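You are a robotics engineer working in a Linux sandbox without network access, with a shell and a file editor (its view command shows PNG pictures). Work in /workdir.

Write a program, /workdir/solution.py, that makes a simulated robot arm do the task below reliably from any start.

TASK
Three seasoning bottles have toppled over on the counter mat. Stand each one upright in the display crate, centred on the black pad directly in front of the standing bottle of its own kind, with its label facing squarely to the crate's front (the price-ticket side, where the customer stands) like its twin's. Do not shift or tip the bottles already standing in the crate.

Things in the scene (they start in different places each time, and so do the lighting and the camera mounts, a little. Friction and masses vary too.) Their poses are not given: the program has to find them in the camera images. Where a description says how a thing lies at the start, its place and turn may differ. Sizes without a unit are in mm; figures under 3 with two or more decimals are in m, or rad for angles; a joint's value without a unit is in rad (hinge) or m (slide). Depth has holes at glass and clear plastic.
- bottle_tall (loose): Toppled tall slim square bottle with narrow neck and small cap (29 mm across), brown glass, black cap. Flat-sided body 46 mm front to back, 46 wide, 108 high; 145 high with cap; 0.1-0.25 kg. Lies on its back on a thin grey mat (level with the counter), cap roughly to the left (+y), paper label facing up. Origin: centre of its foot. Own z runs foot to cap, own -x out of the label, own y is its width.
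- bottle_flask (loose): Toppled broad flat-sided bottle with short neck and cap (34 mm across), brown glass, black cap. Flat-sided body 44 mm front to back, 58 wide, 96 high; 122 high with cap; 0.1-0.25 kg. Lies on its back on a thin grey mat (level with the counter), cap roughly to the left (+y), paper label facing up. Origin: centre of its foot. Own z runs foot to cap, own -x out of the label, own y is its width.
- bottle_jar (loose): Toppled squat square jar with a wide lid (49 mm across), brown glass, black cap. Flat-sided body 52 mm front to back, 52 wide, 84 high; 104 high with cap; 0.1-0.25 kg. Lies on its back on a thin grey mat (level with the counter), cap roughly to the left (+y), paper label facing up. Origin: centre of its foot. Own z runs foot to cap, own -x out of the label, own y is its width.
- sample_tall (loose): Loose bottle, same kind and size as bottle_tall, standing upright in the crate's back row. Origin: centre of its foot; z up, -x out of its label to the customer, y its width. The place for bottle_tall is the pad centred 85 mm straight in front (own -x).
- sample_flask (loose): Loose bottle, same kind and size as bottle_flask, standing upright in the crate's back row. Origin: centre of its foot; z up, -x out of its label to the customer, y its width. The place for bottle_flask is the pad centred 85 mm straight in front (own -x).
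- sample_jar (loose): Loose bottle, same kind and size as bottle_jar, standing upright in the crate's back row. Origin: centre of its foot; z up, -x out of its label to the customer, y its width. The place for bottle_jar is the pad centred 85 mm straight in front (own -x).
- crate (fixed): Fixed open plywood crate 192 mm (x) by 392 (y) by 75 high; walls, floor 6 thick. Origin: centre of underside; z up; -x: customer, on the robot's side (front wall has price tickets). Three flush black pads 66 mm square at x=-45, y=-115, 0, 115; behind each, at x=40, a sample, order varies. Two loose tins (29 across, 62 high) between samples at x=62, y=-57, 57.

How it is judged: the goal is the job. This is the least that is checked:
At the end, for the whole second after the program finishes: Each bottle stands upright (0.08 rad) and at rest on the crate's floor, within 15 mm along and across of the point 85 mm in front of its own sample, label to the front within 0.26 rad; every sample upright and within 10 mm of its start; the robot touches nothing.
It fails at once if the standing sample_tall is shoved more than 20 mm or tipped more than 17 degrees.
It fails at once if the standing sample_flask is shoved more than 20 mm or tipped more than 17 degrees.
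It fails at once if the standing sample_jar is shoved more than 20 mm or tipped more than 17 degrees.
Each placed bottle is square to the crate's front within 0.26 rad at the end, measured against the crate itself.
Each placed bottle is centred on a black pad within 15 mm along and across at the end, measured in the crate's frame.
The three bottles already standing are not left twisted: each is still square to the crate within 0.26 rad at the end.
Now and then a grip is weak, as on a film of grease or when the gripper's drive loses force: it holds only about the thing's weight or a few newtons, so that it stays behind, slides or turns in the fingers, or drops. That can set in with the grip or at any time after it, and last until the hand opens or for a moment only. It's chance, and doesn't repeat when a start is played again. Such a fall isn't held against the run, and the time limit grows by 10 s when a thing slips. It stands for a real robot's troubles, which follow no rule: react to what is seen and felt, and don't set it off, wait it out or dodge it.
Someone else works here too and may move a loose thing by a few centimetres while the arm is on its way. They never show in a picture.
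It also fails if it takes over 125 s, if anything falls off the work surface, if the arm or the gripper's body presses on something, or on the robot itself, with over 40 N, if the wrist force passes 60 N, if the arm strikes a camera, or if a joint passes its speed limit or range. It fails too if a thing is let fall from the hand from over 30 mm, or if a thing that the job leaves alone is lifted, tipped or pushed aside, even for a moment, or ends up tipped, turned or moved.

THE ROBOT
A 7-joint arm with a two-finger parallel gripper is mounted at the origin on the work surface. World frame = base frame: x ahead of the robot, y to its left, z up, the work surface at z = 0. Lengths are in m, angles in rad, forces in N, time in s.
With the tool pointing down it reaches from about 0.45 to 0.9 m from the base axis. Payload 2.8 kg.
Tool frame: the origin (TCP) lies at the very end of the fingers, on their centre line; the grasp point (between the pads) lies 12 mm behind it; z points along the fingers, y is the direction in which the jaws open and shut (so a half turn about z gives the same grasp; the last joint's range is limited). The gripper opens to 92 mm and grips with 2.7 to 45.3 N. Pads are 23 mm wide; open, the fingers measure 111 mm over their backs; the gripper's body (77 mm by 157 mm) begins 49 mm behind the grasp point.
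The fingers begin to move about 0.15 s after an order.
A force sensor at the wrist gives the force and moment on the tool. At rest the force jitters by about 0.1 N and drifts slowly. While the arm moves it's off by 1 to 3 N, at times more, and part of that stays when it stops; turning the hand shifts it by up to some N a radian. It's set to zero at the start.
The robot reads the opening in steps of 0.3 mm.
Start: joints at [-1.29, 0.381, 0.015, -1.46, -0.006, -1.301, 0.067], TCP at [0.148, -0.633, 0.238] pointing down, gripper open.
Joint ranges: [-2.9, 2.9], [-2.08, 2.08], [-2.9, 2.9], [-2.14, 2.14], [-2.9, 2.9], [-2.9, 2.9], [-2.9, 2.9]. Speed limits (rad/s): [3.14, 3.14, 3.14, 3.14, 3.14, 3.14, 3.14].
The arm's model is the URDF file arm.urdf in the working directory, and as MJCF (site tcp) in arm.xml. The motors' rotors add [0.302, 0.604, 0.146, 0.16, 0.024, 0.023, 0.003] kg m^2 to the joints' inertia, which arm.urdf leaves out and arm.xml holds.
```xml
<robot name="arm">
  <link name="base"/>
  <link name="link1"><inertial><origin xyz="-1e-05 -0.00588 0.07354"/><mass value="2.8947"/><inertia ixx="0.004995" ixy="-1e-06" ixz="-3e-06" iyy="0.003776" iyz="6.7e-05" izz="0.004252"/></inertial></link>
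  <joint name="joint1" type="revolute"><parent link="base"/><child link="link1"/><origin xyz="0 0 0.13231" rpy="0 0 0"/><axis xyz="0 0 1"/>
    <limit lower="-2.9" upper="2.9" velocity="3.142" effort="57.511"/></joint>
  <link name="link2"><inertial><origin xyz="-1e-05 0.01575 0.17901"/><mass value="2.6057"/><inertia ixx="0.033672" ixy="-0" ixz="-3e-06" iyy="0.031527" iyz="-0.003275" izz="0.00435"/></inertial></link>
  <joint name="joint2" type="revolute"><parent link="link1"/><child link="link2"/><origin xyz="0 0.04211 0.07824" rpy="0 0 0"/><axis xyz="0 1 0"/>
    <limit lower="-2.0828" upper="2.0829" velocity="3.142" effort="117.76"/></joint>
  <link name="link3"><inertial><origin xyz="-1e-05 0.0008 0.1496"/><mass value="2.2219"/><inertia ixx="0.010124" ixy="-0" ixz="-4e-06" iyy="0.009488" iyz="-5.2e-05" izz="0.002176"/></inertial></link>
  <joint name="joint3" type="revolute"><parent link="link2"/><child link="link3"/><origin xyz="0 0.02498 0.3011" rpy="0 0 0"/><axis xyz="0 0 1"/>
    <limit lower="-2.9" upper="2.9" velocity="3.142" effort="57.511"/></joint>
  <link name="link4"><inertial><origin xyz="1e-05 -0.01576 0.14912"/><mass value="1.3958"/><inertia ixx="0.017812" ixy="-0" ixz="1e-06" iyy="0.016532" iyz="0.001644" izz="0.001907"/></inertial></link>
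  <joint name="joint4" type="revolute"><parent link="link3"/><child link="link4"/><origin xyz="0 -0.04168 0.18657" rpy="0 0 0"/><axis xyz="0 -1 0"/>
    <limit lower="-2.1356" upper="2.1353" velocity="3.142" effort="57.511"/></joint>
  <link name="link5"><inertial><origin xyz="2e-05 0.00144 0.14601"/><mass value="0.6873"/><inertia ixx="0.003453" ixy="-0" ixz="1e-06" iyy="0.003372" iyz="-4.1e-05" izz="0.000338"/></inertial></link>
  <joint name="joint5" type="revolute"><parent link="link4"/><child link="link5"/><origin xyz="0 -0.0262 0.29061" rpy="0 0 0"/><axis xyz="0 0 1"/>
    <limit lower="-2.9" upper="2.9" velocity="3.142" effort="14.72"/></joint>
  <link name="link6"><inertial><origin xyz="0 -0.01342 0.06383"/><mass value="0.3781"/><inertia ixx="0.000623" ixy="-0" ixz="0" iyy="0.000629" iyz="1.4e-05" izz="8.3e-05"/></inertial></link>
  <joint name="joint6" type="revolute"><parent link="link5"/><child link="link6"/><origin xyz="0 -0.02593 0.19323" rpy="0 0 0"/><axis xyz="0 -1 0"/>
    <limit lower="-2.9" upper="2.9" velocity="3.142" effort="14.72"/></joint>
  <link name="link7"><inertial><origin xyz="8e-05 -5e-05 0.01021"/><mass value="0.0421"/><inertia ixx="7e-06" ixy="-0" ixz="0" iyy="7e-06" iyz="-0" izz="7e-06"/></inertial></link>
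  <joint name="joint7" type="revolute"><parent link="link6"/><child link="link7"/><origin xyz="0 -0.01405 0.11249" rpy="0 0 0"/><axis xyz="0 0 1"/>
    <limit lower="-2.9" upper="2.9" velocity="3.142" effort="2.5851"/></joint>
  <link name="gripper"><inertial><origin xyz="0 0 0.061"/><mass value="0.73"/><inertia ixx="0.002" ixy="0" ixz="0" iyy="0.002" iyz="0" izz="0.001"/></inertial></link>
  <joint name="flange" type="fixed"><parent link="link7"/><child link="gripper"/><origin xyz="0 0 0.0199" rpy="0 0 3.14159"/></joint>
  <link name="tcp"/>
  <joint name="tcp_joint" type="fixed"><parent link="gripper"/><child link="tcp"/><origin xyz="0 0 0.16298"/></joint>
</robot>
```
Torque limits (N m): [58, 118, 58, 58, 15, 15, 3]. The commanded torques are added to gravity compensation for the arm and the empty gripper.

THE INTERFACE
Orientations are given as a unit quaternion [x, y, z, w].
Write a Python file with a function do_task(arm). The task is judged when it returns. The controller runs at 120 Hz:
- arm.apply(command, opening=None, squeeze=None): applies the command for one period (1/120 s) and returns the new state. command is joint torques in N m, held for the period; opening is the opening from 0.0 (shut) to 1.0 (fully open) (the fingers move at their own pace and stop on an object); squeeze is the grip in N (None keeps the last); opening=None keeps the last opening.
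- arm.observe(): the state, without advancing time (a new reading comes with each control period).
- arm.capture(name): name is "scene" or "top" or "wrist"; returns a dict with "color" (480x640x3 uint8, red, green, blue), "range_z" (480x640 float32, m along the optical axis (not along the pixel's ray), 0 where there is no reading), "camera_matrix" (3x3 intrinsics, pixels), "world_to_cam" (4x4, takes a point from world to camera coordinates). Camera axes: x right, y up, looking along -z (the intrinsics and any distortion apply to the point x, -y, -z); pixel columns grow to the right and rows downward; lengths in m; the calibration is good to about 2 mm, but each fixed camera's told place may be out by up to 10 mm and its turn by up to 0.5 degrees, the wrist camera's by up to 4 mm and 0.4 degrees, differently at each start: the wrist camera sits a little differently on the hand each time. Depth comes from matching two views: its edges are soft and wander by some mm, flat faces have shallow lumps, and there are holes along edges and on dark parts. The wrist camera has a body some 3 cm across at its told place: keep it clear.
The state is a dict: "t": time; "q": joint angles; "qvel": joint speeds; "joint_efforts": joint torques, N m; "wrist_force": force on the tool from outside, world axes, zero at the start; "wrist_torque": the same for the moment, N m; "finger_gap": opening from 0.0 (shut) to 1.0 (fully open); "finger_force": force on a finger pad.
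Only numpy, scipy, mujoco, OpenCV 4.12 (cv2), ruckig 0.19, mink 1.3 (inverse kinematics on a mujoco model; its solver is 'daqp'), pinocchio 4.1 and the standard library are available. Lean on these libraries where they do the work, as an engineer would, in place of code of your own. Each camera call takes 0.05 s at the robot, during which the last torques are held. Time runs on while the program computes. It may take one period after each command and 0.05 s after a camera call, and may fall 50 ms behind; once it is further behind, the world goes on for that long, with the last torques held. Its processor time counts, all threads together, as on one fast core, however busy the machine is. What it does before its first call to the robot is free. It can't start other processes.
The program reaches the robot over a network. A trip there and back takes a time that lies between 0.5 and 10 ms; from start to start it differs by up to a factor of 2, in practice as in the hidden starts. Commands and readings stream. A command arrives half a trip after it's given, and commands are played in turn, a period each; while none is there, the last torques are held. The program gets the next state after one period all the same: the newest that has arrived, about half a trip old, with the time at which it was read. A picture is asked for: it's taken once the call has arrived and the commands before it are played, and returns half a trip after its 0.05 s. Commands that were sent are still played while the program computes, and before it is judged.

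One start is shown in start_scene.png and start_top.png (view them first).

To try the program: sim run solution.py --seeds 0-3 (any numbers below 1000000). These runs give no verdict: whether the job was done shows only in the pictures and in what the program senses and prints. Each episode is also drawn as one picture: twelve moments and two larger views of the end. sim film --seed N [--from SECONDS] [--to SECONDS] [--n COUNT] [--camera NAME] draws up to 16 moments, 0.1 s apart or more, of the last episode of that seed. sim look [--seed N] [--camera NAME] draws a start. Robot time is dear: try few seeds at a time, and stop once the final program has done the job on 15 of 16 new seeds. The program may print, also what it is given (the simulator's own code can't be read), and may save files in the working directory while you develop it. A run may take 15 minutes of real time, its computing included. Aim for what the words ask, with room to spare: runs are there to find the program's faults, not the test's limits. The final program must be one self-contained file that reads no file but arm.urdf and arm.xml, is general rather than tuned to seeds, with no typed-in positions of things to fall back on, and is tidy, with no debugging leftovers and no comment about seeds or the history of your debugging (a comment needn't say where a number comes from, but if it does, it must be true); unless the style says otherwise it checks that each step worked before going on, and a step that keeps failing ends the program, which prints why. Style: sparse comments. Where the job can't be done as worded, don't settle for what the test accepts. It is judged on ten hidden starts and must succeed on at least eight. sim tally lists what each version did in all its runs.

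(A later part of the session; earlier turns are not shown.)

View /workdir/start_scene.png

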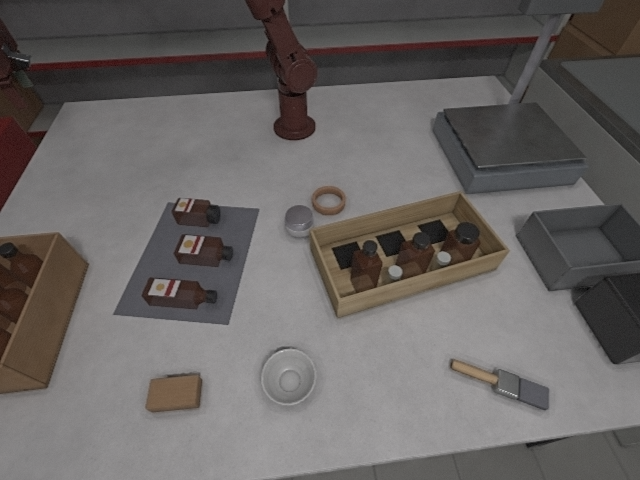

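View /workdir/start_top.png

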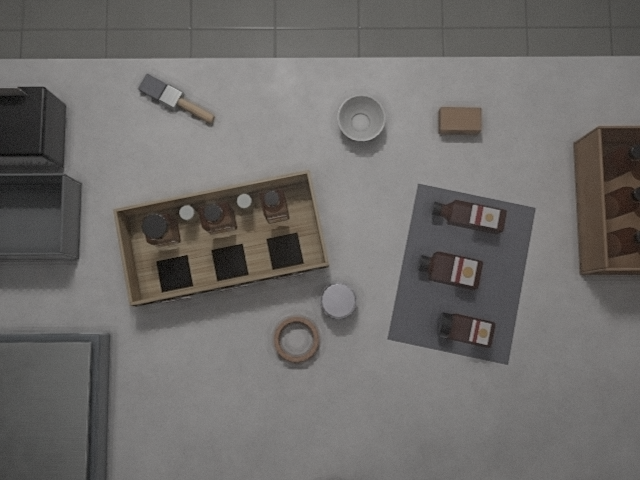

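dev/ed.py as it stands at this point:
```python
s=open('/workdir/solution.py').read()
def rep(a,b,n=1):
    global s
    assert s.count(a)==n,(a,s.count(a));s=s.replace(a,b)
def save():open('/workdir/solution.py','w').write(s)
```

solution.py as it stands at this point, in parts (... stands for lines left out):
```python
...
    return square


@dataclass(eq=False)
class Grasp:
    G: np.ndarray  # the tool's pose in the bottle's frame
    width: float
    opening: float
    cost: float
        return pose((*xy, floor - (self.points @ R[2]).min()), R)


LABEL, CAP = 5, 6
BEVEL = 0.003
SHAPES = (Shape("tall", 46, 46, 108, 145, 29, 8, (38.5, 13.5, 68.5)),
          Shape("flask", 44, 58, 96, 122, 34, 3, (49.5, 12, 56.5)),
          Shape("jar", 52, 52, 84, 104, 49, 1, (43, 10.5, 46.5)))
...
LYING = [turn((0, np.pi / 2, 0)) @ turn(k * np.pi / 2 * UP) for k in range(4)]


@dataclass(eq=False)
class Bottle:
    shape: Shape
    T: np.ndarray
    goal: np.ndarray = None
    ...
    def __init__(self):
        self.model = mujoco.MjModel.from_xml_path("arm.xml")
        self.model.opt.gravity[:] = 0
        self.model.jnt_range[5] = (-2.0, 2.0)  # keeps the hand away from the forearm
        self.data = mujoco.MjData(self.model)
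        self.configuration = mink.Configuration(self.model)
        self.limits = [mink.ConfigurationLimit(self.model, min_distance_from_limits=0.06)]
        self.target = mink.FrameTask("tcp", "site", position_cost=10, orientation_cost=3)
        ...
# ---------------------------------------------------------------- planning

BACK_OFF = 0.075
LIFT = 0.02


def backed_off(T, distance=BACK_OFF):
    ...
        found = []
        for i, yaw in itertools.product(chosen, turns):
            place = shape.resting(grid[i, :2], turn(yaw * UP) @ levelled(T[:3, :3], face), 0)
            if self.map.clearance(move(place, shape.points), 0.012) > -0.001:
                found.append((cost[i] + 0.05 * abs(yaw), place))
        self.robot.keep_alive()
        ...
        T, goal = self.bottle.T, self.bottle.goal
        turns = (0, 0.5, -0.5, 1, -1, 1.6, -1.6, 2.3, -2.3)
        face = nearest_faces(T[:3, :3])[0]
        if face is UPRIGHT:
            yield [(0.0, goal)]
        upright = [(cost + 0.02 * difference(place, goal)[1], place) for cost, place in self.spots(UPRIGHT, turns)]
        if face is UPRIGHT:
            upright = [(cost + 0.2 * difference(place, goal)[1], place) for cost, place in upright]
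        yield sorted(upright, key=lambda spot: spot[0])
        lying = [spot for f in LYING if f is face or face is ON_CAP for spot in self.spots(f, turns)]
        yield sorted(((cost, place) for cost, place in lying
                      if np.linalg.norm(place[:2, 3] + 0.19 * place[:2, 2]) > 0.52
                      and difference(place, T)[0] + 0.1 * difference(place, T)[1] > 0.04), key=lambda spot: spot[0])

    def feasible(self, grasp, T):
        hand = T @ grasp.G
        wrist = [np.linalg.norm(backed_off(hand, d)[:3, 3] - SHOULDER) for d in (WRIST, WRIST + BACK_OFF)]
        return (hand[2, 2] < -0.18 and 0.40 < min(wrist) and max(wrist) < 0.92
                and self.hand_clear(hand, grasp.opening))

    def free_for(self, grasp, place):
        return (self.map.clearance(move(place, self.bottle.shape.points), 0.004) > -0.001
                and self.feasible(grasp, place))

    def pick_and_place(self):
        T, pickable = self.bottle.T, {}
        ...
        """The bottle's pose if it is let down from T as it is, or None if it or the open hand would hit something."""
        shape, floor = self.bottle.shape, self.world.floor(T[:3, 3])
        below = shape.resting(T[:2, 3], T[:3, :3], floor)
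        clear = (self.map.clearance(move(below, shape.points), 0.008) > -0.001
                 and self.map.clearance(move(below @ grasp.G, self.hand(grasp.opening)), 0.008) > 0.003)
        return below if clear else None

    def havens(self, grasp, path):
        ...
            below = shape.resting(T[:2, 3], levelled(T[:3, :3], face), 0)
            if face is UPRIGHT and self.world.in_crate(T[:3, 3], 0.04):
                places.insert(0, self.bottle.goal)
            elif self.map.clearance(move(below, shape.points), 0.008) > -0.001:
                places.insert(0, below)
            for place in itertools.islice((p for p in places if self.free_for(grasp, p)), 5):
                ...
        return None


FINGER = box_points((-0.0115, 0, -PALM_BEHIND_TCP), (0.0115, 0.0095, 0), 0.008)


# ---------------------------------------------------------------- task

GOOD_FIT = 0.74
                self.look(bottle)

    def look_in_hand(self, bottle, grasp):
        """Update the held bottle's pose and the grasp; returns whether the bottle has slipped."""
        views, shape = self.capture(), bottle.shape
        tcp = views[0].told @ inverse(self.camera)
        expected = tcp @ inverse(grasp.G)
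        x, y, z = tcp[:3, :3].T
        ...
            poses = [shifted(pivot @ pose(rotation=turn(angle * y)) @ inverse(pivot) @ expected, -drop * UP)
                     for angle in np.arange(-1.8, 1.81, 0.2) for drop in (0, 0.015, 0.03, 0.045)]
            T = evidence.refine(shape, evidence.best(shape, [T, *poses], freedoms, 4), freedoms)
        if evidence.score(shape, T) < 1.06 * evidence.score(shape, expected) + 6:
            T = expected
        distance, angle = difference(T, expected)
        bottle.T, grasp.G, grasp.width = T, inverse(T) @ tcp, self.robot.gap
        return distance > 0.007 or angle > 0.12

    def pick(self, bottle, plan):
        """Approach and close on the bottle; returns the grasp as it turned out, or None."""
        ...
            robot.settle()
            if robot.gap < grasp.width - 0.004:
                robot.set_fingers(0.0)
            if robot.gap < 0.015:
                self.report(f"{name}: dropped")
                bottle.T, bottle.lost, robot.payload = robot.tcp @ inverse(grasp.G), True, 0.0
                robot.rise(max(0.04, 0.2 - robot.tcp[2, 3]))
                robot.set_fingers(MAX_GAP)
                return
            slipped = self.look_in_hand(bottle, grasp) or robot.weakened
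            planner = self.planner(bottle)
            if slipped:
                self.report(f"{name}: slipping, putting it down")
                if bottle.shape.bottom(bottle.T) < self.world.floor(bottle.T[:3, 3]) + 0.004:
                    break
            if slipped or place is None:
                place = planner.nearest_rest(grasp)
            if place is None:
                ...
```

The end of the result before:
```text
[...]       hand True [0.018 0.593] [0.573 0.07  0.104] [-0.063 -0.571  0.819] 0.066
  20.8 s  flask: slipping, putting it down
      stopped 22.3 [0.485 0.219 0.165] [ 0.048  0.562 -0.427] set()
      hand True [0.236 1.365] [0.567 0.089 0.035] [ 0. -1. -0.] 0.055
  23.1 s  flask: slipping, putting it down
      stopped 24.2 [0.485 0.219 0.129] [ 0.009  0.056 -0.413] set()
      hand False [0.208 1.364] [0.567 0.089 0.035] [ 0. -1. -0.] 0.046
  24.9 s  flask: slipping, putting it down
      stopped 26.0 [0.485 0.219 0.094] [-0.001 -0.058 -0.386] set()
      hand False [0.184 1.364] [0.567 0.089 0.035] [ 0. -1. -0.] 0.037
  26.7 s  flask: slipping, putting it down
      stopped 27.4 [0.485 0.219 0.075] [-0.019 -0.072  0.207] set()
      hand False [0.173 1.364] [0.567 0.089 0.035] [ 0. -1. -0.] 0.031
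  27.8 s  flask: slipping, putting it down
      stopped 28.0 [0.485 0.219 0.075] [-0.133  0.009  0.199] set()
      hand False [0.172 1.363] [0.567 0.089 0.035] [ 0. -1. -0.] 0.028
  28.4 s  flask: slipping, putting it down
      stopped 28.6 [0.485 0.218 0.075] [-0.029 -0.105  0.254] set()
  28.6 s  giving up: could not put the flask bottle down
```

```bash
cd /workdir; cat > dev/e6.py <<'E'
from ed import *
rep('''        self.model.jnt_range[5] = (-2.0, 2.0)  # keeps the hand away from the forearm
''','''        self.model.jnt_range[5] = (-2.0, 2.0)  # keeps the hand away from the forearm
        self.model.jnt_range[6] = (-2.85, 2.85)
''')
rep('''        """Update the held bottle's pose and the grasp; returns whether the bottle has slipped."""''','''        """Update the held bottle's pose and the grasp; returns "held", "slipped" or "gone"."""''')
rep('''        views, shape = self.capture(), bottle.shape
        tcp = views[0]''','''        if self.robot.gap < 0.015:
            return "gone"
        views, shape = self.capture(), bottle.shape
        tcp = views[0]''')
rep('''        if evidence.score(shape, T) < 1.06''','''        if evidence.quality(shape, T) < 0.6:
            if self.robot.state["finger_force"] < 0.2 or self.robot.gap < 0.015:
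                return "gone"
            T = expected
        if evidence.score(shape, T) < 1.06''')
rep('''        return distance > 0.007 or angle > 0.12
''','''        return "slipped" if distance > 0.007 or angle > 0.12 or self.robot.weakened else "held"
''')
rep('''            if robot.gap < 0.015:
                self.report(f"{name}: dropped")''','''            hold = self.look_in_hand(bottle, grasp)
            if hold == "gone":
                self.report(f"{name}: dropped")''')
rep('''            slipped = self.look_in_hand(bottle, grasp) or robot.weakened
            planner = self.planner(bottle)
            if slipped:
''','''            planner = self.planner(bottle)
            if hold == "slipped":
''')
rep("if slipped or place is None:",'if hold == "slipped" or place is None:')
rep('''        if face is UPRIGHT:
            yield [(0.0, goal)]
        upright = [(cost + 0.02 * difference(place, goal)[1], place) for cost, place in self.spots(UPRIGHT, turns)]
        if face is UPRIGHT:
            upright = [(cost + 0.2 * difference(place, goal)[1], place) for cost, place in upright]
        yield sorted(upright, key=lambda spot: spot[0])
        lying = [spot for f in LYING if f is face or face is ON_CAP for spot in self.spots(f, turns)]
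        yield sorted(((cost, place) for cost, place in lying
                      if np.linalg.norm(place[:2, 3] + 0.19 * place[:2, 2]) > 0.52
                      and difference(place, T)[0] + 0.1 * difference(place, T)[1] > 0.04), key=lambda spot: spot[0])
''','''
        def best_first(spots):
            changed = [spot for spot in spots if np.dot(difference(spot[1], T), (1, 0.1)) > 0.04]
            return sorted(changed, key=lambda spot: spot[0])

        if face is UPRIGHT:
            yield [(0.0, goal)]
            if not self.vacant(goal) and not self.world.in_crate(T[:3, 3]):
                return
        squaring = 0.2 if face is UPRIGHT else 0.02
        yield best_first((cost + squaring * difference(place, goal)[1], place)
                         for cost, place in self.spots(UPRIGHT, turns))
        yield best_first((cost, place) for side in LYING if side is face or face is ON_CAP
                         for cost, place in self.spots(side, turns)
                         if np.linalg.norm(place[:2, 3] + 0.19 * place[:2, 2]) > 0.52)  # room for a tilted hand
''')
rep('''    def free_for(self, grasp, place):
        return (self.map.clearance(move(place, self.bottle.shape.points), 0.004) > -0.001
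                and self.feasible(grasp, place))
''','''    def vacant(self, place, margin=0.004):
        return self.map.clearance(move(place, self.bottle.shape.points), margin) > -0.001

    def free_for(self, grasp, place):
        return self.vacant(place) and self.feasible(grasp, place)
''')
rep("if self.map.clearance(move(place, shape.points), 0.012) > -0.001:","if self.vacant(place, 0.012):")
rep("elif self.map.clearance(move(below, shape.points), 0.008) > -0.001:","elif self.vacant(below, 0.008):")
rep('''        clear = (self.map.clearance(move(below, shape.points), 0.008) > -0.001
                 and self.map.clearance(move(below @ grasp.G, self.hand(grasp.opening)), 0.008) > 0.003)
        return below if clear else None''','''        hand = move(below @ grasp.G, self.hand(grasp.opening))
        return below if self.vacant(below, 0.008) and self.map.clearance(hand, 0.008) > 0.003 else None''')
f='''

FINGER = box_points((-0.0115, 0, -PALM_BEHIND_TCP), (0.0115, 0.0095, 0), 0.008)
'''
rep(f,'')
rep("LIFT = 0.02\n","LIFT = 0.02\n"+f.lstrip())
c='''LABEL, CAP = 5, 6
BEVEL = 0.003
'''
rep(c,'')
rep("@dataclass(eq=False)\nclass Grasp:",c+"\n\n@dataclass(eq=False)\nclass Grasp:")
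save()
E
cd dev; python3 e6.py; cd ..; awk 'length>120{print FILENAME": "FNR}' solution.py; sed -n 95,470p solution.py
```

```bash
cd /workdir; sed -n '/^# -* task/,$p' solution.py
```

```text
solution.py: 418
solution.py: 932
solution.py: 1033
solution.py: 1106
    return points[(np.isclose(points, low) | np.isclose(points, high)).any(1)]


def cylinder_points(radius, low, high, step):
    square = box_points((-radius, -radius, low), (radius, radius, high), step)
    square[:, :2] *= radius / np.maximum(np.linalg.norm(square[:, :2], axis=1, keepdims=True), radius)
    return square


LABEL, CAP = 5, 6
BEVEL = 0.003


@dataclass(eq=False)
class Grasp:
    G: np.ndarray  # the tool's pose in the bottle's frame
    width: float
    opening: float
    cost: float


class Shape:
    """A kind of bottle, sizes in mm. Its frame is at the centre of the body; z to the cap, -x out of the label."""

    def __init__(self, name, depth, width, body, height, cap, shoulder, label):
        self.name = name
        self.half = np.array([depth, width, body]) / 2000
        x, y, z = self.half
        top, radius = height / 1000 - z, cap / 2000
        cap_low, shoulder = top - 0.0185, shoulder / 1000
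        label_width, label_low, label_high = np.array(label) / 1000
        self.reach = float(np.hypot(top, radius))
        model = mujoco.MjModel.from_xml_string(f"""<mujoco><worldbody>
            <geom type="box" size="{x} {y - BEVEL} {z - BEVEL}"/>
            <geom type="box" size="{x - BEVEL} {y} {z - BEVEL}"/>
            <geom type="box" size="{x - BEVEL} {y - BEVEL} {z}"/>
            <geom type="ellipsoid" size="{x - 0.001} {y - 0.001} {shoulder}" pos="0 0 {z}"/>
            <geom type="cylinder" size="{0.85 * radius}" fromto="0 0 {z} 0 0 {cap_low}"/>
            <geom type="box" size="0.0003 {label_width / 2} {(label_high - label_low) / 2}"
                  pos="{-x} 0 {(label_low + label_high) / 2 - z}"/>
            <geom type="cylinder" size="{radius}" fromto="0 0 {cap_low} 0 0 {top}"/>
            </worldbody></mujoco>""")
        self.model, self.data = model, mujoco.MjData(model)
        mujoco.mj_forward(model, self.data)
        self.dense, self.points = (
            np.vstack([box_points(-self.half, self.half, step), cylinder_points(radius, z, top, step),
                       cylinder_points(min(x, y), z, z + shoulder / 2, step)]) for step in (0.003, 0.011))
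        self.grasps = list(self.list_grasps())

    def list_grasps(self):
        """Grips on two opposite faces of the body, as deep as the palm allows."""
        tilts = {0: 0, 50: 0, 40: 0.2, 60: 0.2, 70: 0.5, 30: 0.6, 78: 0.8, 90: 0.9, 110: 1, 130: 1, 150: 1, 180: 1}
        for axis, tilt, side, flip, aim in itertools.product((1, 0), tilts, (1, -1), (1, -1), (0.004, 0.022, -0.02)):
            if tilt in (0, 180) and (side < 0 or aim != 0.004):
                continue
            jaw = flip * np.eye(3)[axis]
            approach = side * np.sin(np.radians(tilt)) * np.eye(3)[1 - axis] - np.cos(np.radians(tilt)) * UP
            G = pose(aim * UP + (GRASP_BEHIND_TCP - 0.003) * approach, np.c_[np.cross(jaw, approach), jaw, approach])
            local = move(inverse(G), self.dense)
            nearest = local[abs(local[:, 0]) < PALM_HALF[0] + 0.005, 2].min()
            G = shifted(G, -approach * max(0.0, 0.006 - PALM_BEHIND_TCP - nearest))
            point = G[:3, 3] - GRASP_BEHIND_TCP * approach
            if (abs(point) < self.half - 0.003).all():
                lever = 0 if tilt == 0 else np.linalg.norm(point - 0.008 * UP)
                width = 2 * self.half[axis]
                for slack, cost in ((0.026, 0), (0.012, 0.7)):
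                    yield Grasp(G, width, width + slack, cost + tilts[tilt] + 20 * lever + 0.3 * (axis == 0))

    def cast(self, T, origin, rays):
        """The part that each ray meets (-1 none, 0 to 4 glass, 5 label, 6 cap) and its range."""
        R = T[:3, :3]
        part, distance = np.empty(len(rays), np.int32), np.empty(len(rays))
        mujoco.mj_multiRay(self.model, self.data, (origin - T[:3, 3]) @ R, (rays @ R).ravel(), None, True, -1,
                           part, distance, None, len(rays), 10.0)
        return part, distance

    def bottom(self, T):
        return (self.points @ T[2, :3]).min() + T[2, 3]

    def guesses(self, xy, faces, floor):
        """Resting poses all round the compass, for glass seen around xy."""
        for face, yaw in itertools.product(faces, np.arange(0, 6.2, 0.35)):
            R = turn(yaw * UP) @ face
            for along in (0,) if abs(R[2, 2]) > 0.9 else (0.005, -0.02, -0.04):
                yield self.resting(xy + along * R[:2, 2], R, floor)

    def resting(self, xy, R, floor):
        return pose((*xy, floor - (self.points @ R[2]).min()), R)


SHAPES = (Shape("tall", 46, 46, 108, 145, 29, 8, (38.5, 13.5, 68.5)),
          Shape("flask", 44, 58, 96, 122, 34, 3, (49.5, 12, 56.5)),
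          Shape("jar", 52, 52, 84, 104, 49, 1, (43, 10.5, 46.5)))
UPRIGHT, ON_CAP = np.eye(3), turn((np.pi, 0, 0))
LYING = [turn((0, np.pi / 2, 0)) @ turn(k * np.pi / 2 * UP) for k in range(4)]


@dataclass(eq=False)
class Bottle:
    shape: Shape
    T: np.ndarray
    goal: np.ndarray = None
    lost: bool = False
    failed_grasps: list = field(default_factory=list)
    sides: np.ndarray = field(default_factory=lambda: np.array([0.0, -60, -60, -60]))  # label votes by quarter turn

    def label_in_doubt(self):
        return self.sides[1:].max() > -12

    def placed(self):
        distance, angle = difference(self.T, self.goal)
        return not self.lost and distance < 0.007 and angle < 0.15 and self.T[2, 2] > np.cos(0.05)


def levelled(R, face):
    """The orientation nearest to R in which the bottle rests on the given face."""
    M = R @ face.T
    return turn(np.arctan2(M[1, 0] - M[0, 1], M[0, 0] + M[1, 1]) * UP) @ face


def nearest_faces(R):
    return sorted([UPRIGHT, ON_CAP, *LYING], key=lambda face: -face[2] @ R[2])


# ---------------------------------------------------------------- vision

PIXEL_ORDER = np.random.default_rng(0).permutation(480 * 640)
PIXELS = np.c_[PIXEL_ORDER % 640, PIXEL_ORDER // 640]
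HALF_GRID = np.moveaxis(np.mgrid[0:480:2, 0:640:2][::-1], 0, -1).reshape(-1, 2)


class View:
    """One picture; the camera frame is x right, y down, z ahead."""

    def __init__(self, name, shot):
        self.name, self.color, self.depth = name, shot["color"], shot["range_z"]
        K = shot["camera_matrix"]
        self.focal, self.centre = np.diag(K)[:2], K[:2, 2]
        self.told = np.linalg.inv(shot["world_to_cam"]) @ np.diag([1.0, -1.0, -1.0, 1.0])
        self.T = self.told
        holes = cv2.morphologyEx((self.depth == 0).astype(np.uint8), cv2.MORPH_OPEN, np.ones((3, 3), np.uint8))
        red, green, blue = cv2.split(cv2.blur(self.color, (5, 5)).astype(np.int16))
        self.glass = (holes > 0) & (red > green + 3) & (3 * (red - green) > 2 * (green - blue))
        self.cloud = self.robot = None

    def find_robot(self, tcp, gap, skeleton):
        """Make a half-resolution point cloud and mark the robot in it, whose edges have holes as glass does."""
        depth = cv2.medianBlur(np.ascontiguousarray(self.depth[::2, ::2]), 3).ravel()
        points = self.T[:3, 3] + self.rays(HALF_GRID) * depth[:, None]
        points[depth == 0] = np.nan
        raised = np.flatnonzero((points[:, 2] > 0.012) & (points[:, 2] < 0.25))
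        x, y, z = move(inverse(tcp), points[raised]).T
        palm = (abs(x - 0.025) < 0.08) & (abs(y) < 0.09) & (abs(z + 0.13) < 0.072)
        fingers = (abs(x) < 0.018) & (abs(abs(y) - gap / 2 - 0.009) < 0.01) & (abs(z + 0.03) < 0.035)
        low_links = skeleton[skeleton[..., 2] < 0.33]
        links = KDTree(low_links).query(points[raised], distance_upper_bound=0.09)[0] < 0.09
        robot = points[:, 2] >= 0.25
        robot[raised[palm | fingers | links]] = True
        robot = cv2.dilate(robot.reshape(240, 320).astype(np.uint8), np.ones((9, 9), np.uint8))
        self.cloud, self.robot = points, cv2.resize(robot, (640, 480), interpolation=cv2.INTER_NEAREST) > 0
        self.glass &= ~self.robot

    def rays(self, pixels):
        """World directions, scaled to unit depth."""
        return np.c_[(pixels - self.centre) / self.focal, np.ones(len(pixels))] @ self.T[:3, :3].T

    def project(self, points):
        local = move(inverse(self.T), points)
        return local[..., :2] / np.maximum(local[..., 2:], 1e-3) * self.focal + self.centre

    def on_plane(self, pixels, z):
        rays = self.rays(pixels)
        return self.T[:3, 3] + rays * ((z - self.T[2, 3]) / rays[:, 2:])

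    def points(self, pixels):
        return self.T[:3, 3] + self.rays(pixels) * self.depth[pixels[:, 1], pixels[:, 0], None]

    def colors(self, points):
        return cv2.remap(self.color.astype(np.float32), self.project(points).astype(np.float32), None,
                         cv2.INTER_LINEAR)

    def outline(self, bottles, margin):
        mask = np.zeros(self.depth.shape, np.uint8)
        for bottle in bottles:
            points = move(bottle.T, bottle.shape.points + margin * np.sign(bottle.shape.points))
            cv2.fillConvexPoly(mask, cv2.convexHull(self.project(points).clip(-2000, 2000).astype(np.int32)), 1)
        return mask > 0


def match_pads(view, around, half_size, yaws):
    """Coarse crate pose (x, y, yaw): three dark squares on wood, in the picture warped to the crate's floor."""
    cell, reach = 0.004, 44
    ticks = np.arange(-half_size - reach * cell, half_size + reach * cell, cell)
    grid = level_grid(around[0] + ticks, around[1] + ticks, PLY)
    color = view.colors(grid)
    balance = np.median(view.color[::8, ::8].reshape(-1, 3) + 1.0, axis=0)
    wood = color[..., 0] - color[..., 2] * np.clip(balance[0] / balance[2], 0.9, 1.15) + 0.2 * color[..., 0]
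    offsets = np.moveaxis(np.mgrid[-reach:reach + 1, -reach:reach + 1], 0, -1) * cell
    best = (-np.inf, None)
    for yaw in yaws:
        local = offsets @ turn(yaw * UP)[:2, :2]
        distance = np.min([abs(local - (0, y)).max(-1) for y in SLOTS_Y], axis=0)
        pad, rim = distance < PAD_HALF, (distance >= PAD_HALF) & (distance < PAD_HALF + 0.012)
        template = (rim / rim.sum() - pad / pad.sum()).astype(np.float32)
        _, score, _, (j, i) = cv2.minMaxLoc(cv2.matchTemplate(wood.astype(np.float32), template, cv2.TM_CCORR))
        if score > best[0]:
            best = (score, (*move(planar(*grid[i + reach, j + reach, :2], yaw), np.array([-PAD_X, 0, 0]))[:2], yaw))
    return np.array(best[1])


def pad_edges(view, crate):
    """Pixels on the pads' edges, with each edge's normal and offset in the crate's frame."""
    across, along = np.arange(-0.008, 0.0081, 0.0005), np.linspace(-0.006, 0.006, 7)
    normals = np.array([[1, 0, 0], [-1, 0, 0], [0, 1, 0], [0, -1, 0]], float)
    edges = [(np.array([PAD_X, y, PLY]) + PAD_HALF * n + s * np.cross(UP, n), n)
             for y in SLOTS_Y for n in normals for s in (-0.02, 0, 0.02)]
    spots, normals = map(np.array, zip(*edges))
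    strips = (spots[:, None, None] + across[:, None] * normals[:, None, None]
              + along[:, None, None] * np.cross(UP, normals)[:, None, None])
    world = move(planar(*crate), strips.reshape(len(spots), -1, 3))
    profile = view.colors(world)[..., 0].reshape(strips.shape[:3]).mean(1)
    slope = ndimage.gaussian_filter1d(profile, 2, axis=1, order=1, mode="nearest")
    weight = np.maximum(slope - 0.6 * slope.max(1, keepdims=True), 0) + 1e-9
    found = spots + normals * (weight @ across / weight.sum(1))[:, None]
    pixels = view.project(move(planar(*crate), found))
    inner, outer = profile[:, :5].mean(1), profile[:, -5:].mean(1)
    good = (outer > 1.4 * inner + 5) & (abs(pixels - (320, 240)) < (305, 225)).all(1)
    return pixels[good], normals[good], np.sum(spots * normals, 1)[good]


def calibrate(views, crate):
    """Fit the crate's pose and a correction of each camera's mount to the pads and the counter's plane."""
    names = ("wrist", "top", "scene")
    spread = np.repeat([0.002, 0.004, 0.005, 0.005, 0.005, 0.005], 3)
    row = move(planar(*crate), np.array([PAD_X, 0, 0]))
    data = []
    for view in views:
        edges = pad_edges(view, match_pads(view, row, 0.04, crate[2] + np.array([-0.025, 0, 0.025])))
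        points = view.points(PIXELS[:600])
        outside = (abs(move(inverse(planar(*crate)), points)[:, :2]) > CRATE_HALF + 0.04).any(1)
        near = np.linalg.norm(points - row, axis=1) < 0.7
        data.append((view, *edges, PIXELS[:600][outside & near & (abs(points[:, 2]) < 0.025)]))

    def unpack(x):
        steps = (x[:18] * spread).reshape(3, 6)
        return {n: pose(s[:3], turn(s[3:])) for n, s in zip(names, steps)}, planar(*(crate + 0.01 * x[18:]))

    def errors(x):
        mounts, T = unpack(x)
        edge, plane = [], []
        for view, pixels, normals, offsets, counter in data:
            view.T = view.told @ mounts[view.name]
            edge.append(np.sum(move(inverse(T), view.on_plane(pixels, PLY)) * normals, 1) - offsets)
            plane.append(view.points(counter)[:, 2])
        return edge, plane

    def residuals(x):
        edge, plane = errors(x)
        return np.concatenate([np.concatenate(edge) / 0.0008, np.concatenate(plane) / 0.003, 0.7 * x[:18]])

    x = optimize.least_squares(residuals, np.zeros(21), loss="soft_l1", max_nfev=12).x
    x = optimize.least_squares(residuals, x, loss="cauchy", max_nfev=8).x
    agreeing = [np.sum(abs(e) < 0.002) for e in errors(x)[0]]
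    if sum(n for n, view in zip(agreeing, views) if view.name == "wrist") < 24:
        raise TaskFailed("the crate's pads were not found")
    return unpack(x)


class Evidence:
    """The pixels around one place in all views, against which bottle poses are scored.

    Glass gives no depth, label and cap do, and whatever is nearer than the bottle says nothing.
    """
    WEIGHT = {"wrist": 1.0, "top": 0.7, "scene": 0.4}

    def __init__(self, views, centre, radius, others, pause, count=900):
        self.pause, self.sets = pause, []
        for view in views:
            origin = view.T[:3, 3]
            disc = np.pi * (radius * view.focal[0] / np.linalg.norm(centre - origin)) ** 2
            pixels = PIXELS[:int(count * len(PIXELS) / disc)]
            rays = view.rays(pixels)
            length = np.linalg.norm(rays, axis=1)
            along = rays @ (centre - origin) / length
            keep = (along > 0) & (np.sum((centre - origin) ** 2) - along ** 2 < radius ** 2)
            pixels, rays, length = pixels[keep], rays[keep] / length[keep, None], length[keep]
            seen = view.depth[pixels[:, 1], pixels[:, 0]] * length
            glass = view.glass[pixels[:, 1], pixels[:, 0]]
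            glass &= ~view.outline(others, 0.002)[pixels[:, 1], pixels[:, 0]]
            keep = glass | (seen > max(np.linalg.norm(centre - origin) - radius, 0))
            keep &= ~view.robot[pixels[:, 1], pixels[:, 0]]
            if keep.sum() > 20:
                self.sets.append((view, pixels[keep], rays[keep], seen[keep], glass[keep]))
            pause()

    def votes(self, shape, T):
        """Weighted counts of pixels for and against the pose, and of the glass pixels that it covers."""
        self.pause()
        total = np.zeros(3)
        for view, _, rays, seen, glass in self.sets:
            part, distance = shape.cast(T, view.T[:3, 3], rays)
            hit = part >= 0
            sole = T[2, 3] - shape.half[2]
            if T[2, 2] > 0.98 and sole < PLY + 0.003:  # the floor shows through a standing bottle's foot
                ground = view.T[:3, 3] + rays * ((sole - view.T[2, 3]) / np.minimum(rays[:, 2:], -1e-6))
                foot = (abs((ground - T[:3, 3]) @ T[:3, :2]) < shape.half[:2]).all(1)
                hit &= glass | ~foot | (part >= LABEL)
            part, beyond, glass = part[hit], seen[hit] - distance[hit], glass[hit]
            clear, label, cap = part < LABEL, part == LABEL, part == CAP
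            close = np.maximum(1 - (beyond / 0.015) ** 2, 0)
            agree = np.count_nonzero(clear & glass) + close @ label + 0.5 * close @ cap
            against = (np.count_nonzero(clear & (beyond > -0.004) | label & (glass | (beyond > 0.015)))
                       + 0.5 * np.count_nonzero(cap & (glass | (beyond > 0.02))))
            total += self.WEIGHT[view.name] * np.array([agree, against, np.count_nonzero(glass)])
        return total

    def score(self, shape, T):
        agree, against, _ = self.votes(shape, T)
        return agree - against - 2e4 * max(0.0, -0.003 - shape.bottom(T))

    def quality(self, shape, T):
        """Share of the pixels on and close around the bottle that the pose explains."""
        agree, against, covered = self.votes(shape, T)
        glass_near = sum(self.WEIGHT[view.name] * view.outline([Bottle(shape, T)], 0.012)[tuple(pixels[glass].T[::-1])].sum()
                         for view, pixels, _, _, glass in self.sets)
        return min(covered / 25, agree / (agree + against + max(glass_near - covered, 0) + 3))

    def refine(self, shape, T, freedoms, steps=(0.005, 0.002)):
        """Best pose near T; freedoms has a row (shift, turn) in world axes for each way it may move."""
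        freedoms = np.asarray(freedoms, float) * (1, 1, 1, 18, 18, 18)

        def at(x):
            twist = x @ freedoms
            return pose(T[:3, 3] + twist[:3], turn(twist[3:]) @ T[:3, :3])

        def cost(x):  # what the pictures leave open stays as it was
            return 1000 * np.minimum(abs(x), 0.006).sum() - self.score(shape, at(x))

        n = len(freedoms)
        x = np.zeros(n)
        for step in steps:
            options = dict(initial_simplex=x + step * np.vstack([np.zeros(n), np.eye(n)]),
                           xatol=step / 5, fatol=np.inf, maxfev=18 * n)
            x = optimize.minimize(cost, x, method="Nelder-Mead", options=options).x
        return at(x)

    def best(self, shape, poses, freedoms, keep):
        poses = sorted(poses, key=lambda T: -self.score(shape, T))[:keep]
        return max((self.refine(shape, T, freedoms, (0.012,)) for T in poses), key=lambda T: self.score(shape, T))


FREE = np.eye(6)
ON_FLOOR = FREE[[0, 1, 5]]


def glass_spots(views, known):
    """Places on the counter where the fixed cameras see glass that is none of the known bottles."""
    grid = level_grid(np.arange(0.1, 1.0, 0.01), np.arange(-0.7, 0.7, 0.01), 0.035)
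    votes = 0
    for view in views:
        if view.name != "wrist":
            glass = cv2.blur((view.glass & ~view.outline(known, 0.005)).astype(np.float32), (5, 5))
            votes = votes + cv2.remap(glass, view.project(grid).astype(np.float32), None, cv2.INTER_LINEAR)
    votes = ndimage.gaussian_filter(votes, (2.2, 2.6))
    return grid[(votes == ndimage.maximum_filter(votes, 7)) & (votes > 0.12)]


# ---------------------------------------------------------------- arm

class Kinematics:
    def __init__(self):
        self.model = mujoco.MjModel.from_xml_path("arm.xml")
        self.model.opt.gravity[:] = 0
        self.model.jnt_range[5] = (-2.0, 2.0)  # keeps the hand away from the forearm
        self.model.jnt_range[6] = (-2.85, 2.85)
        self.data = mujoco.MjData(self.model)
```

```text
# ---------------------------------------------------------------- task

GOOD_FIT = 0.74


class Task:
    def __init__(self, arm):
        self.arm, self.world, self.mounts = arm, World(), {}
        self.robot = Robot(arm, Kinematics())
        self.pause = self.robot.keep_alive
        self.camera = self.body_points = None

    def report(self, text):
        print(f"{self.robot.state['t']:6.1f} s  {text}")

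    def planner(self, bottle=None):
        return Planner(self.robot, self.world, self.body_points, bottle)

    def capture(self, names=("wrist", "top", "scene")):
        self.robot.settle()
        views = []
        for name in names:
            view = View(name, self.arm.capture(name))
            view.T = view.told @ self.mounts.get(name, np.eye(4))
            views.append(view)
            self.robot.step()
        self.mark_robot(views, self.robot.state["q"])
        return views

    def mark_robot(self, views, q):
        kinematics = self.robot.kinematics
        for view in views:
            view.find_robot(kinematics.tcp(q), self.robot.gap, kinematics.skeleton(q))
            self.pause()

    def travel(self, q):
        for _ in range(3):
            path = self.planner().travel(q)
            if path is not None and self.robot.follow(path, 0.85, 18):
                return True
            self.robot.rise(0.05)
        return False

    def view_from_above(self, point, yaws):
        for yaw in yaws:
            T = pose((*point[:2], 0.26), turn(yaw * UP) @ np.diag([1.0, -1.0, -1.0]))
            q = self.robot.kinematics.reach(shifted(T, -0.03 * T[:3, 0]))
            if q is not None and self.travel(q):
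                return True
        return False

    def survey(self):
        """Find the crate, calibrate the cameras on it, and tell which bottle is where."""
        world, q_start = self.world, self.robot.q.copy()
        wrist, top, scene = self.capture()
        self.camera = inverse(self.robot.tcp) @ wrist.told
        camera = self.camera[:3, 3]
        self.body_points = np.vstack([box_points((*-PALM_HALF, -0.163), (*PALM_HALF, -PALM_BEHIND_TCP), 0.011),
                                      box_points(camera - (0.024, 0.045, 0.024), camera + (0.024, 0.045, 0.024), 0.011)])
        crate = match_pads(top, (0.6, 0.0), 0.45, np.arange(-0.8, 0.81, 0.05))
        world.update_clutter([top], self.pause)
        views = [top, scene]
        for yaw in (crate[2] - np.pi / 2, crate[2]):
            if not self.view_from_above(move(planar(*crate), np.array([-0.02, 0, 0])), (yaw, yaw + np.pi)):
                raise TaskFailed("could not get the wrist camera over the crate")
            views += self.capture(["wrist"])
        self.mounts, world.crate = calibrate(views, crate)

        options = []
        for y in SLOTS_Y:
            centre = move(world.crate, np.array([SAMPLE_X, y, 0.07]))
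            evidence = Evidence([top, *views[2:]], centre, 0.07, [], self.pause)
            bottles = [Bottle(shape, shape.resting(centre[:2], world.crate[:3, :3], PLY)) for shape in SHAPES]
            options.append([(evidence.score(b.shape, b.T), b) for b in bottles])
        world.samples = [b for _, b in best_assignment(options)]

        found = self.identify([top, scene])
        for sample in reversed(world.samples):  # the far pad first, so that no bottle is carried over another
            bottle = next(b for b in found if b.shape is sample.shape)
            bottle.goal = sample.T @ pose((PAD_X - SAMPLE_X, 0, 0))
            world.bottles.append(bottle)
        world.clutter[:] = 0
        self.mark_robot([top], q_start)
        world.update_clutter([top], self.pause)

    def identify(self, views):
        """Find one toppled bottle of each kind, with a closer look if the fixed cameras leave doubt."""
        samples = self.world.samples
        for attempt in range(3):
            options = []
            for spot in glass_spots(views, samples):
                evidence = Evidence(views, spot, 0.12, samples, self.pause, 700)
                fits = []
                for shape in SHAPES:
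                    T = evidence.best(shape, shape.guesses(spot[:2], LYING[:1], 0), ON_FLOOR, 3 + 2 * attempt)
                    T = evidence.refine(shape, T, ON_FLOOR)
                    fits.append((evidence.quality(shape, T), Bottle(shape, T)))
                options.append(fits)
            found = best_assignment(options)
            if len(found) == len(SHAPES) and min(quality for quality, _ in found) > 0.79 - 0.06 * attempt:
                return [bottle for _, bottle in found]
            if found and attempt == 0:
                middle = np.mean([bottle.T[:3, 3] for _, bottle in found], axis=0)
                if self.view_from_above(middle, (-np.pi / 2, 0)):
                    views = views + self.capture(["wrist"])
        raise TaskFailed("could not find all three toppled bottles")

    def evidence(self, views, bottle, centre, extra=0.012, count=1400):
        return Evidence(views, centre, bottle.shape.reach + extra, self.world.others(bottle), self.pause, count)

    def fit_at_rest(self, views, bottle, T):
        shape, evidence = bottle.shape, self.evidence(views, bottle, T[:3, 3])
        R = levelled(T[:3, :3], nearest_faces(T[:3, :3])[0])
        T = evidence.refine(shape, shape.resting(T[:2, 3], R, self.world.floor(T[:3, 3])), ON_FLOOR)
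        return evidence.quality(shape, T), T

    def check_label(self, views, bottle):
        """Add this look's votes on which face has the label, and turn the pose if another face leads."""
        shape, evidence = bottle.shape, self.evidence(views, bottle, bottle.T[:3, 3])
        poses = [bottle.T @ planar(0, 0, k * np.pi / 2) for k in range(4)]
        poses = [shifted(T, (shape.bottom(bottle.T) - shape.bottom(T)) * UP) for T in poses]
        scores = np.array([evidence.score(shape, T) for T in poses])
        gains = scores - scores[0]
        votes = bottle.sides + np.sign(gains) * np.maximum(abs(gains) - 6, 0)
        best = votes.argmax()
        bottle.T, bottle.sides = poses[best], np.maximum(np.roll(votes - votes[best], -best), -60)

    def search(self, views, bottle):
        """Find a bottle that is not where it was: standing, lying on any face, or leaning on something."""
        shape, last = bottle.shape, bottle.T[:3, 3]
        spots = sorted(glass_spots(views, self.world.others(bottle)), key=lambda spot: np.linalg.norm(spot - last))
        spots = [spot for spot in spots[:2] if np.linalg.norm((spot - last)[:2]) < 0.35] + [last * (1, 1, 0) + 0.035 * UP]
        best = (0.0, bottle.T)
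        leans = [turn((0, -angle, 0)) @ face for angle in (0.5, 1.0, -0.5) for face in LYING]
        for faces, freedoms in (([UPRIGHT, ON_CAP, *LYING], ON_FLOOR), (leans, FREE)):
            for spot in spots:
                evidence = self.evidence(views, bottle, spot, 0.035, 500)
                poses = shape.guesses(spot[:2], faces, self.world.floor(spot))
                T = evidence.best(shape, poses, freedoms, 8 if freedoms is ON_FLOOR else 4)
                if freedoms is ON_FLOOR:
                    best = max(best, self.fit_at_rest(views, bottle, T), key=lambda fit: fit[0])
                if best[0] < 0.8:
                    evidence = self.evidence(views, bottle, T[:3, 3])
                    T = evidence.refine(shape, T, FREE, (0.01, 0.005, 0.002))
                    best = max(best, (evidence.quality(shape, T) - 0.08, T), key=lambda fit: fit[0])
                if best[0] > GOOD_FIT:
                    return best
        return best

    def locate(self, views, bottle, closely):
        shape, T = bottle.shape, bottle.T
        evidence = self.evidence(views, bottle, T[:3, 3])
        if not closely and not bottle.lost:
            hidden = evidence.votes(shape, T)[:2].sum() < 40
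            if hidden or evidence.quality(shape, T) > GOOD_FIT:
                return
        quality, T = self.fit_at_rest(views, bottle, T)
        if quality < GOOD_FIT:
            leaning = evidence.refine(shape, bottle.T, FREE)
            quality, T = max((quality, T), (evidence.quality(shape, leaning) - 0.08, leaning), key=lambda fit: fit[0])
        if quality < GOOD_FIT:
            quality, T = max((quality, T), self.search(views, bottle), key=lambda fit: fit[0])
        if quality > 0.6:
            if bottle.lost or difference(T, bottle.T)[1] > 0.6:
                bottle.sides = np.zeros(4)
            bottle.T = T
            self.check_label(views, bottle)
        bottle.lost = quality <= 0.6

    def look(self, *closely):
        views = self.capture()
        for bottle in sorted(self.world.bottles, key=lambda b: b not in closely):
            self.locate(views, bottle, bottle in closely)
        if not any(bottle.lost for bottle in self.world.bottles):
            self.world.update_clutter(views, self.pause)

    def find_label(self, bottle):
        """Look from the sides until it is clear which face has the label."""
        for attempt in range(3):
            if bottle.lost or not bottle.label_in_doubt():
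                return
            normals = [(bottle.T @ planar(0, 0, k * np.pi / 2))[:3, 0] * -1 for k in np.argsort(-bottle.sides)]
            sideways = [n for n in normals if abs(n[2]) < 0.8]
            normal = sideways[attempt % len(sideways)]
            yaw = np.arctan2(normal[1], normal[0])
            if self.view_from_above(bottle.T[:3, 3] + 0.13 * normal, (yaw + np.pi / 2, yaw - np.pi / 2)):
                self.look(bottle)

    def look_in_hand(self, bottle, grasp):
        """Update the held bottle's pose and the grasp; returns "held", "slipped" or "gone"."""
        if self.robot.gap < 0.015:
            return "gone"
        views, shape = self.capture(), bottle.shape
        tcp = views[0].told @ inverse(self.camera)
        expected = tcp @ inverse(grasp.G)
        x, y, z = tcp[:3, :3].T
        between_pads = abs(self.robot.gap - grasp.width) < 0.004
        freedoms = [np.r_[x, 0, 0, 0], np.r_[z, 0, 0, 0], np.r_[0, 0, 0, y]] if between_pads else FREE
        evidence = self.evidence(views, bottle, expected[:3, 3], 0.025)
        T = evidence.refine(shape, expected, freedoms)
        if evidence.quality(shape, T) < 0.86 or difference(T, expected)[0] > 0.005:
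            evidence = self.evidence(views, bottle, expected[:3, 3] - 0.015 * UP, 0.04)
            pivot = pose(tcp[:3, 3] - GRASP_BEHIND_TCP * z)
            poses = [shifted(pivot @ pose(rotation=turn(angle * y)) @ inverse(pivot) @ expected, -drop * UP)
                     for angle in np.arange(-1.8, 1.81, 0.2) for drop in (0, 0.015, 0.03, 0.045)]
            T = evidence.refine(shape, evidence.best(shape, [T, *poses], freedoms, 4), freedoms)
        if evidence.quality(shape, T) < 0.6:
            if self.robot.state["finger_force"] < 0.2 or self.robot.gap < 0.015:
                return "gone"
            T = expected
        if evidence.score(shape, T) < 1.06 * evidence.score(shape, expected) + 6:
            T = expected
        distance, angle = difference(T, expected)
        bottle.T, grasp.G, grasp.width = T, inverse(T) @ tcp, self.robot.gap
        return "slipped" if distance > 0.007 or angle > 0.12 or self.robot.weakened else "held"

    def pick(self, bottle, plan):
        """Approach and close on the bottle; returns the grasp as it turned out, or None."""
        robot, grasp, planned = self.robot, plan.grasp, bottle.T
        robot.opening = grasp.opening
        if not self.travel(plan.hover):
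            return None
        self.look(bottle)
        distance, angle = difference(bottle.T, planned)
        if bottle.lost or distance > 0.008 or angle > 0.15 or not self.planner(bottle).feasible(grasp, bottle.T):
            self.report(f"{bottle.shape.name}: the scene has changed")
            return None
        hover, aimed = robot.tcp, bottle.T
        if robot.go_straight(aimed @ grasp.G, 0.12, 8):
            self.locate(self.capture(), bottle, True)
            distance, angle = difference(bottle.T, aimed)
            if not bottle.lost and distance < 0.006 and angle < 0.15:
                robot.set_fingers(0.0)
                robot.wait(0.3, lambda: robot.state["finger_force"] > 0.8 * SQUEEZE)
                if abs(robot.gap - grasp.width) < 0.004 and robot.state["finger_force"] > 0.5 * SQUEEZE:
                    return Grasp(centred_in_jaws(inverse(bottle.T) @ robot.tcp), robot.gap, grasp.opening, 0)
                robot.set_fingers(grasp.opening)
        self.report(f"{bottle.shape.name}: no sound grip")
        bottle.failed_grasps.append(grasp)
        robot.go_straight(hover, 0.15, 20)
        return None

    def lower(self, bottle, grasp, place):
        """Lower until the floor is felt; returns whether the bottle is down."""
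        robot, hand = self.robot, place @ grasp.G
        if not robot.go_straight(shifted(hand, 0.006 * UP), 0.1, 6):
            robot.go_straight(shifted(robot.tcp, 0.004 * UP), 0.05, 20)
        robot.wait(0.12)
        robot.go_straight(shifted(hand, -0.004 * UP), 0.02, 3.5)
        return robot.tcp[2, 3] - hand[2, 3] < 0.042  # it may have slid down in the fingers

    def put_down_at_once(self, bottle, grasp):
        """Lower a failing grip straight down, if the bottle is level and over free floor."""
        T = self.robot.tcp @ inverse(grasp.G)
        if abs(self.robot.gap - grasp.width) > 0.004 or nearest_faces(T[:3, :3])[0][2] @ T[2, :3] < np.cos(0.15):
            return False
        below = self.planner(bottle).rest_below(grasp, T)
        if below is None:
            return False
        self.report(f"{bottle.shape.name}: the grip has weakened, putting it down")
        self.robot.go_straight(below @ grasp.G, 0.11, 6)
        return self.robot.tcp[2, 3] - (below @ grasp.G)[2, 3] < 0.042

    def carry(self, bottle, grasp, place):
        """Take the held bottle to its place, or put it down nearby if it slips. Ends with the hand drawn back."""
        robot, name = self.robot, bottle.shape.name
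        robot.payload = 1.7
        robot.go_straight(shifted(robot.tcp, LIFT * UP), 0.1, 12, haven=True)
        for _ in range(7):
            if robot.weakened and self.put_down_at_once(bottle, grasp):
                break
            robot.settle()
            if robot.gap < grasp.width - 0.004:
                robot.set_fingers(0.0)
            hold = self.look_in_hand(bottle, grasp)
            if hold == "gone":
                self.report(f"{name}: dropped")
                bottle.T, bottle.lost, robot.payload = robot.tcp @ inverse(grasp.G), True, 0.0
                robot.rise(max(0.04, 0.2 - robot.tcp[2, 3]))
                robot.set_fingers(MAX_GAP)
                return
            planner = self.planner(bottle)
            if hold == "slipped":
                self.report(f"{name}: slipping, putting it down")
                if bottle.shape.bottom(bottle.T) < self.world.floor(bottle.T[:3, 3]) + 0.004:
                    break
            if hold == "slipped" or place is None:
                place = planner.nearest_rest(grasp)
            if place is None:
                robot.go_straight(shifted(robot.tcp, -bottle.shape.bottom(bottle.T) * UP), 0.04, 4)
                bottle.T = robot.tcp @ inverse(grasp.G)
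                if bottle.shape.bottom(bottle.T) < 0.02:
                    break
            elif np.linalg.norm((bottle.T - place)[:2, 3]) < 0.01 and difference(bottle.T, place)[1] < 0.15:
                if self.lower(bottle, grasp, place):
                    break
                robot.rise(0.01)
            else:
                paths = planner.route(grasp, robot.kinematics.tcp(robot.q) @ inverse(grasp.G), place, robot.q)
                if paths is None:
                    place = None
                else:
                    rise, across = paths
                    havens = planner.havens(grasp, across)
                    if robot.follow(rise, 0.25, 12, [havens[0]] * len(rise)):
                        robot.follow(across, 0.36, 12, havens)
        else:
            raise TaskFailed(f"could not put the {name} bottle down")
        if robot.gap > 0.015:
            bottle.T = robot.tcp @ inverse(grasp.G)
        robot.payload = 0.0
        robot.set_fingers(grasp.opening)
        if not robot.go_straight(backed_off(robot.tcp), 0.2, 10):
            robot.rise(0.06)

    def run(self):
        self.survey()
        attempts = {bottle: 0 for bottle in self.world.bottles}
        while True:
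            if all(bottle.placed() for bottle in self.world.bottles):
                self.robot.rise(0.05)
                self.look(*self.world.bottles)
            waiting = [bottle for bottle in self.world.bottles if not bottle.placed()]
            if not waiting:
                return
            for bottle in sorted(waiting, key=lambda b: not b.lost):
                plan = None if bottle.lost else self.planner(bottle).pick_and_place()
                if plan is not None or bottle.lost:
                    break
            name = bottle.shape.name
            attempts[bottle] += 1
            if attempts[bottle] > 9:
                why = "find" if bottle.lost else "grasp" if plan is None else "place"
                raise TaskFailed(f"could not {why} the {name} bottle")
            if plan is None:
                self.report(f"{name}: {'not found' if bottle.lost else 'no way to grasp it'}, looking again")
                self.view_from_above(bottle.T[:3, 3], (np.pi / 2 * (attempts[bottle] % 3 - 1), 0))
            else:
                self.report(f"{name}: {'to its pad' if plan.place is bottle.goal else 'turning it on the counter'}")
                grasp = self.pick(bottle, plan)
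                if grasp is not None:
                    self.carry(bottle, grasp, plan.place)
            self.look(bottle)
            self.find_label(bottle)


def best_assignment(options):
    """From a table of (score, bottle) by place and kind, the best set with each kind and place used once."""
    scores = np.array([[score for score, _ in row] for row in options]).reshape(-1, len(SHAPES))
    return [options[i][j] for i, j in zip(*optimize.linear_sum_assignment(scores, maximize=True))]


def centred_in_jaws(G):
    """The grasp after the closing fingers have squared and centred the bottle between them."""
    jaw = np.round(G[:3, 1])
    G = pose(rotation=turn(np.cross(G[:3, 1], jaw))) @ G
    return shifted(G, -jaw * (jaw @ G[:3, 3]))


def do_task(arm):
    task = Task(arm)
    try:
        task.run()
        task.report("all three bottles stand on their pads")
    except TaskFailed as failure:
        task.report(f"giving up: {failure}")
    task.robot.settle()
```

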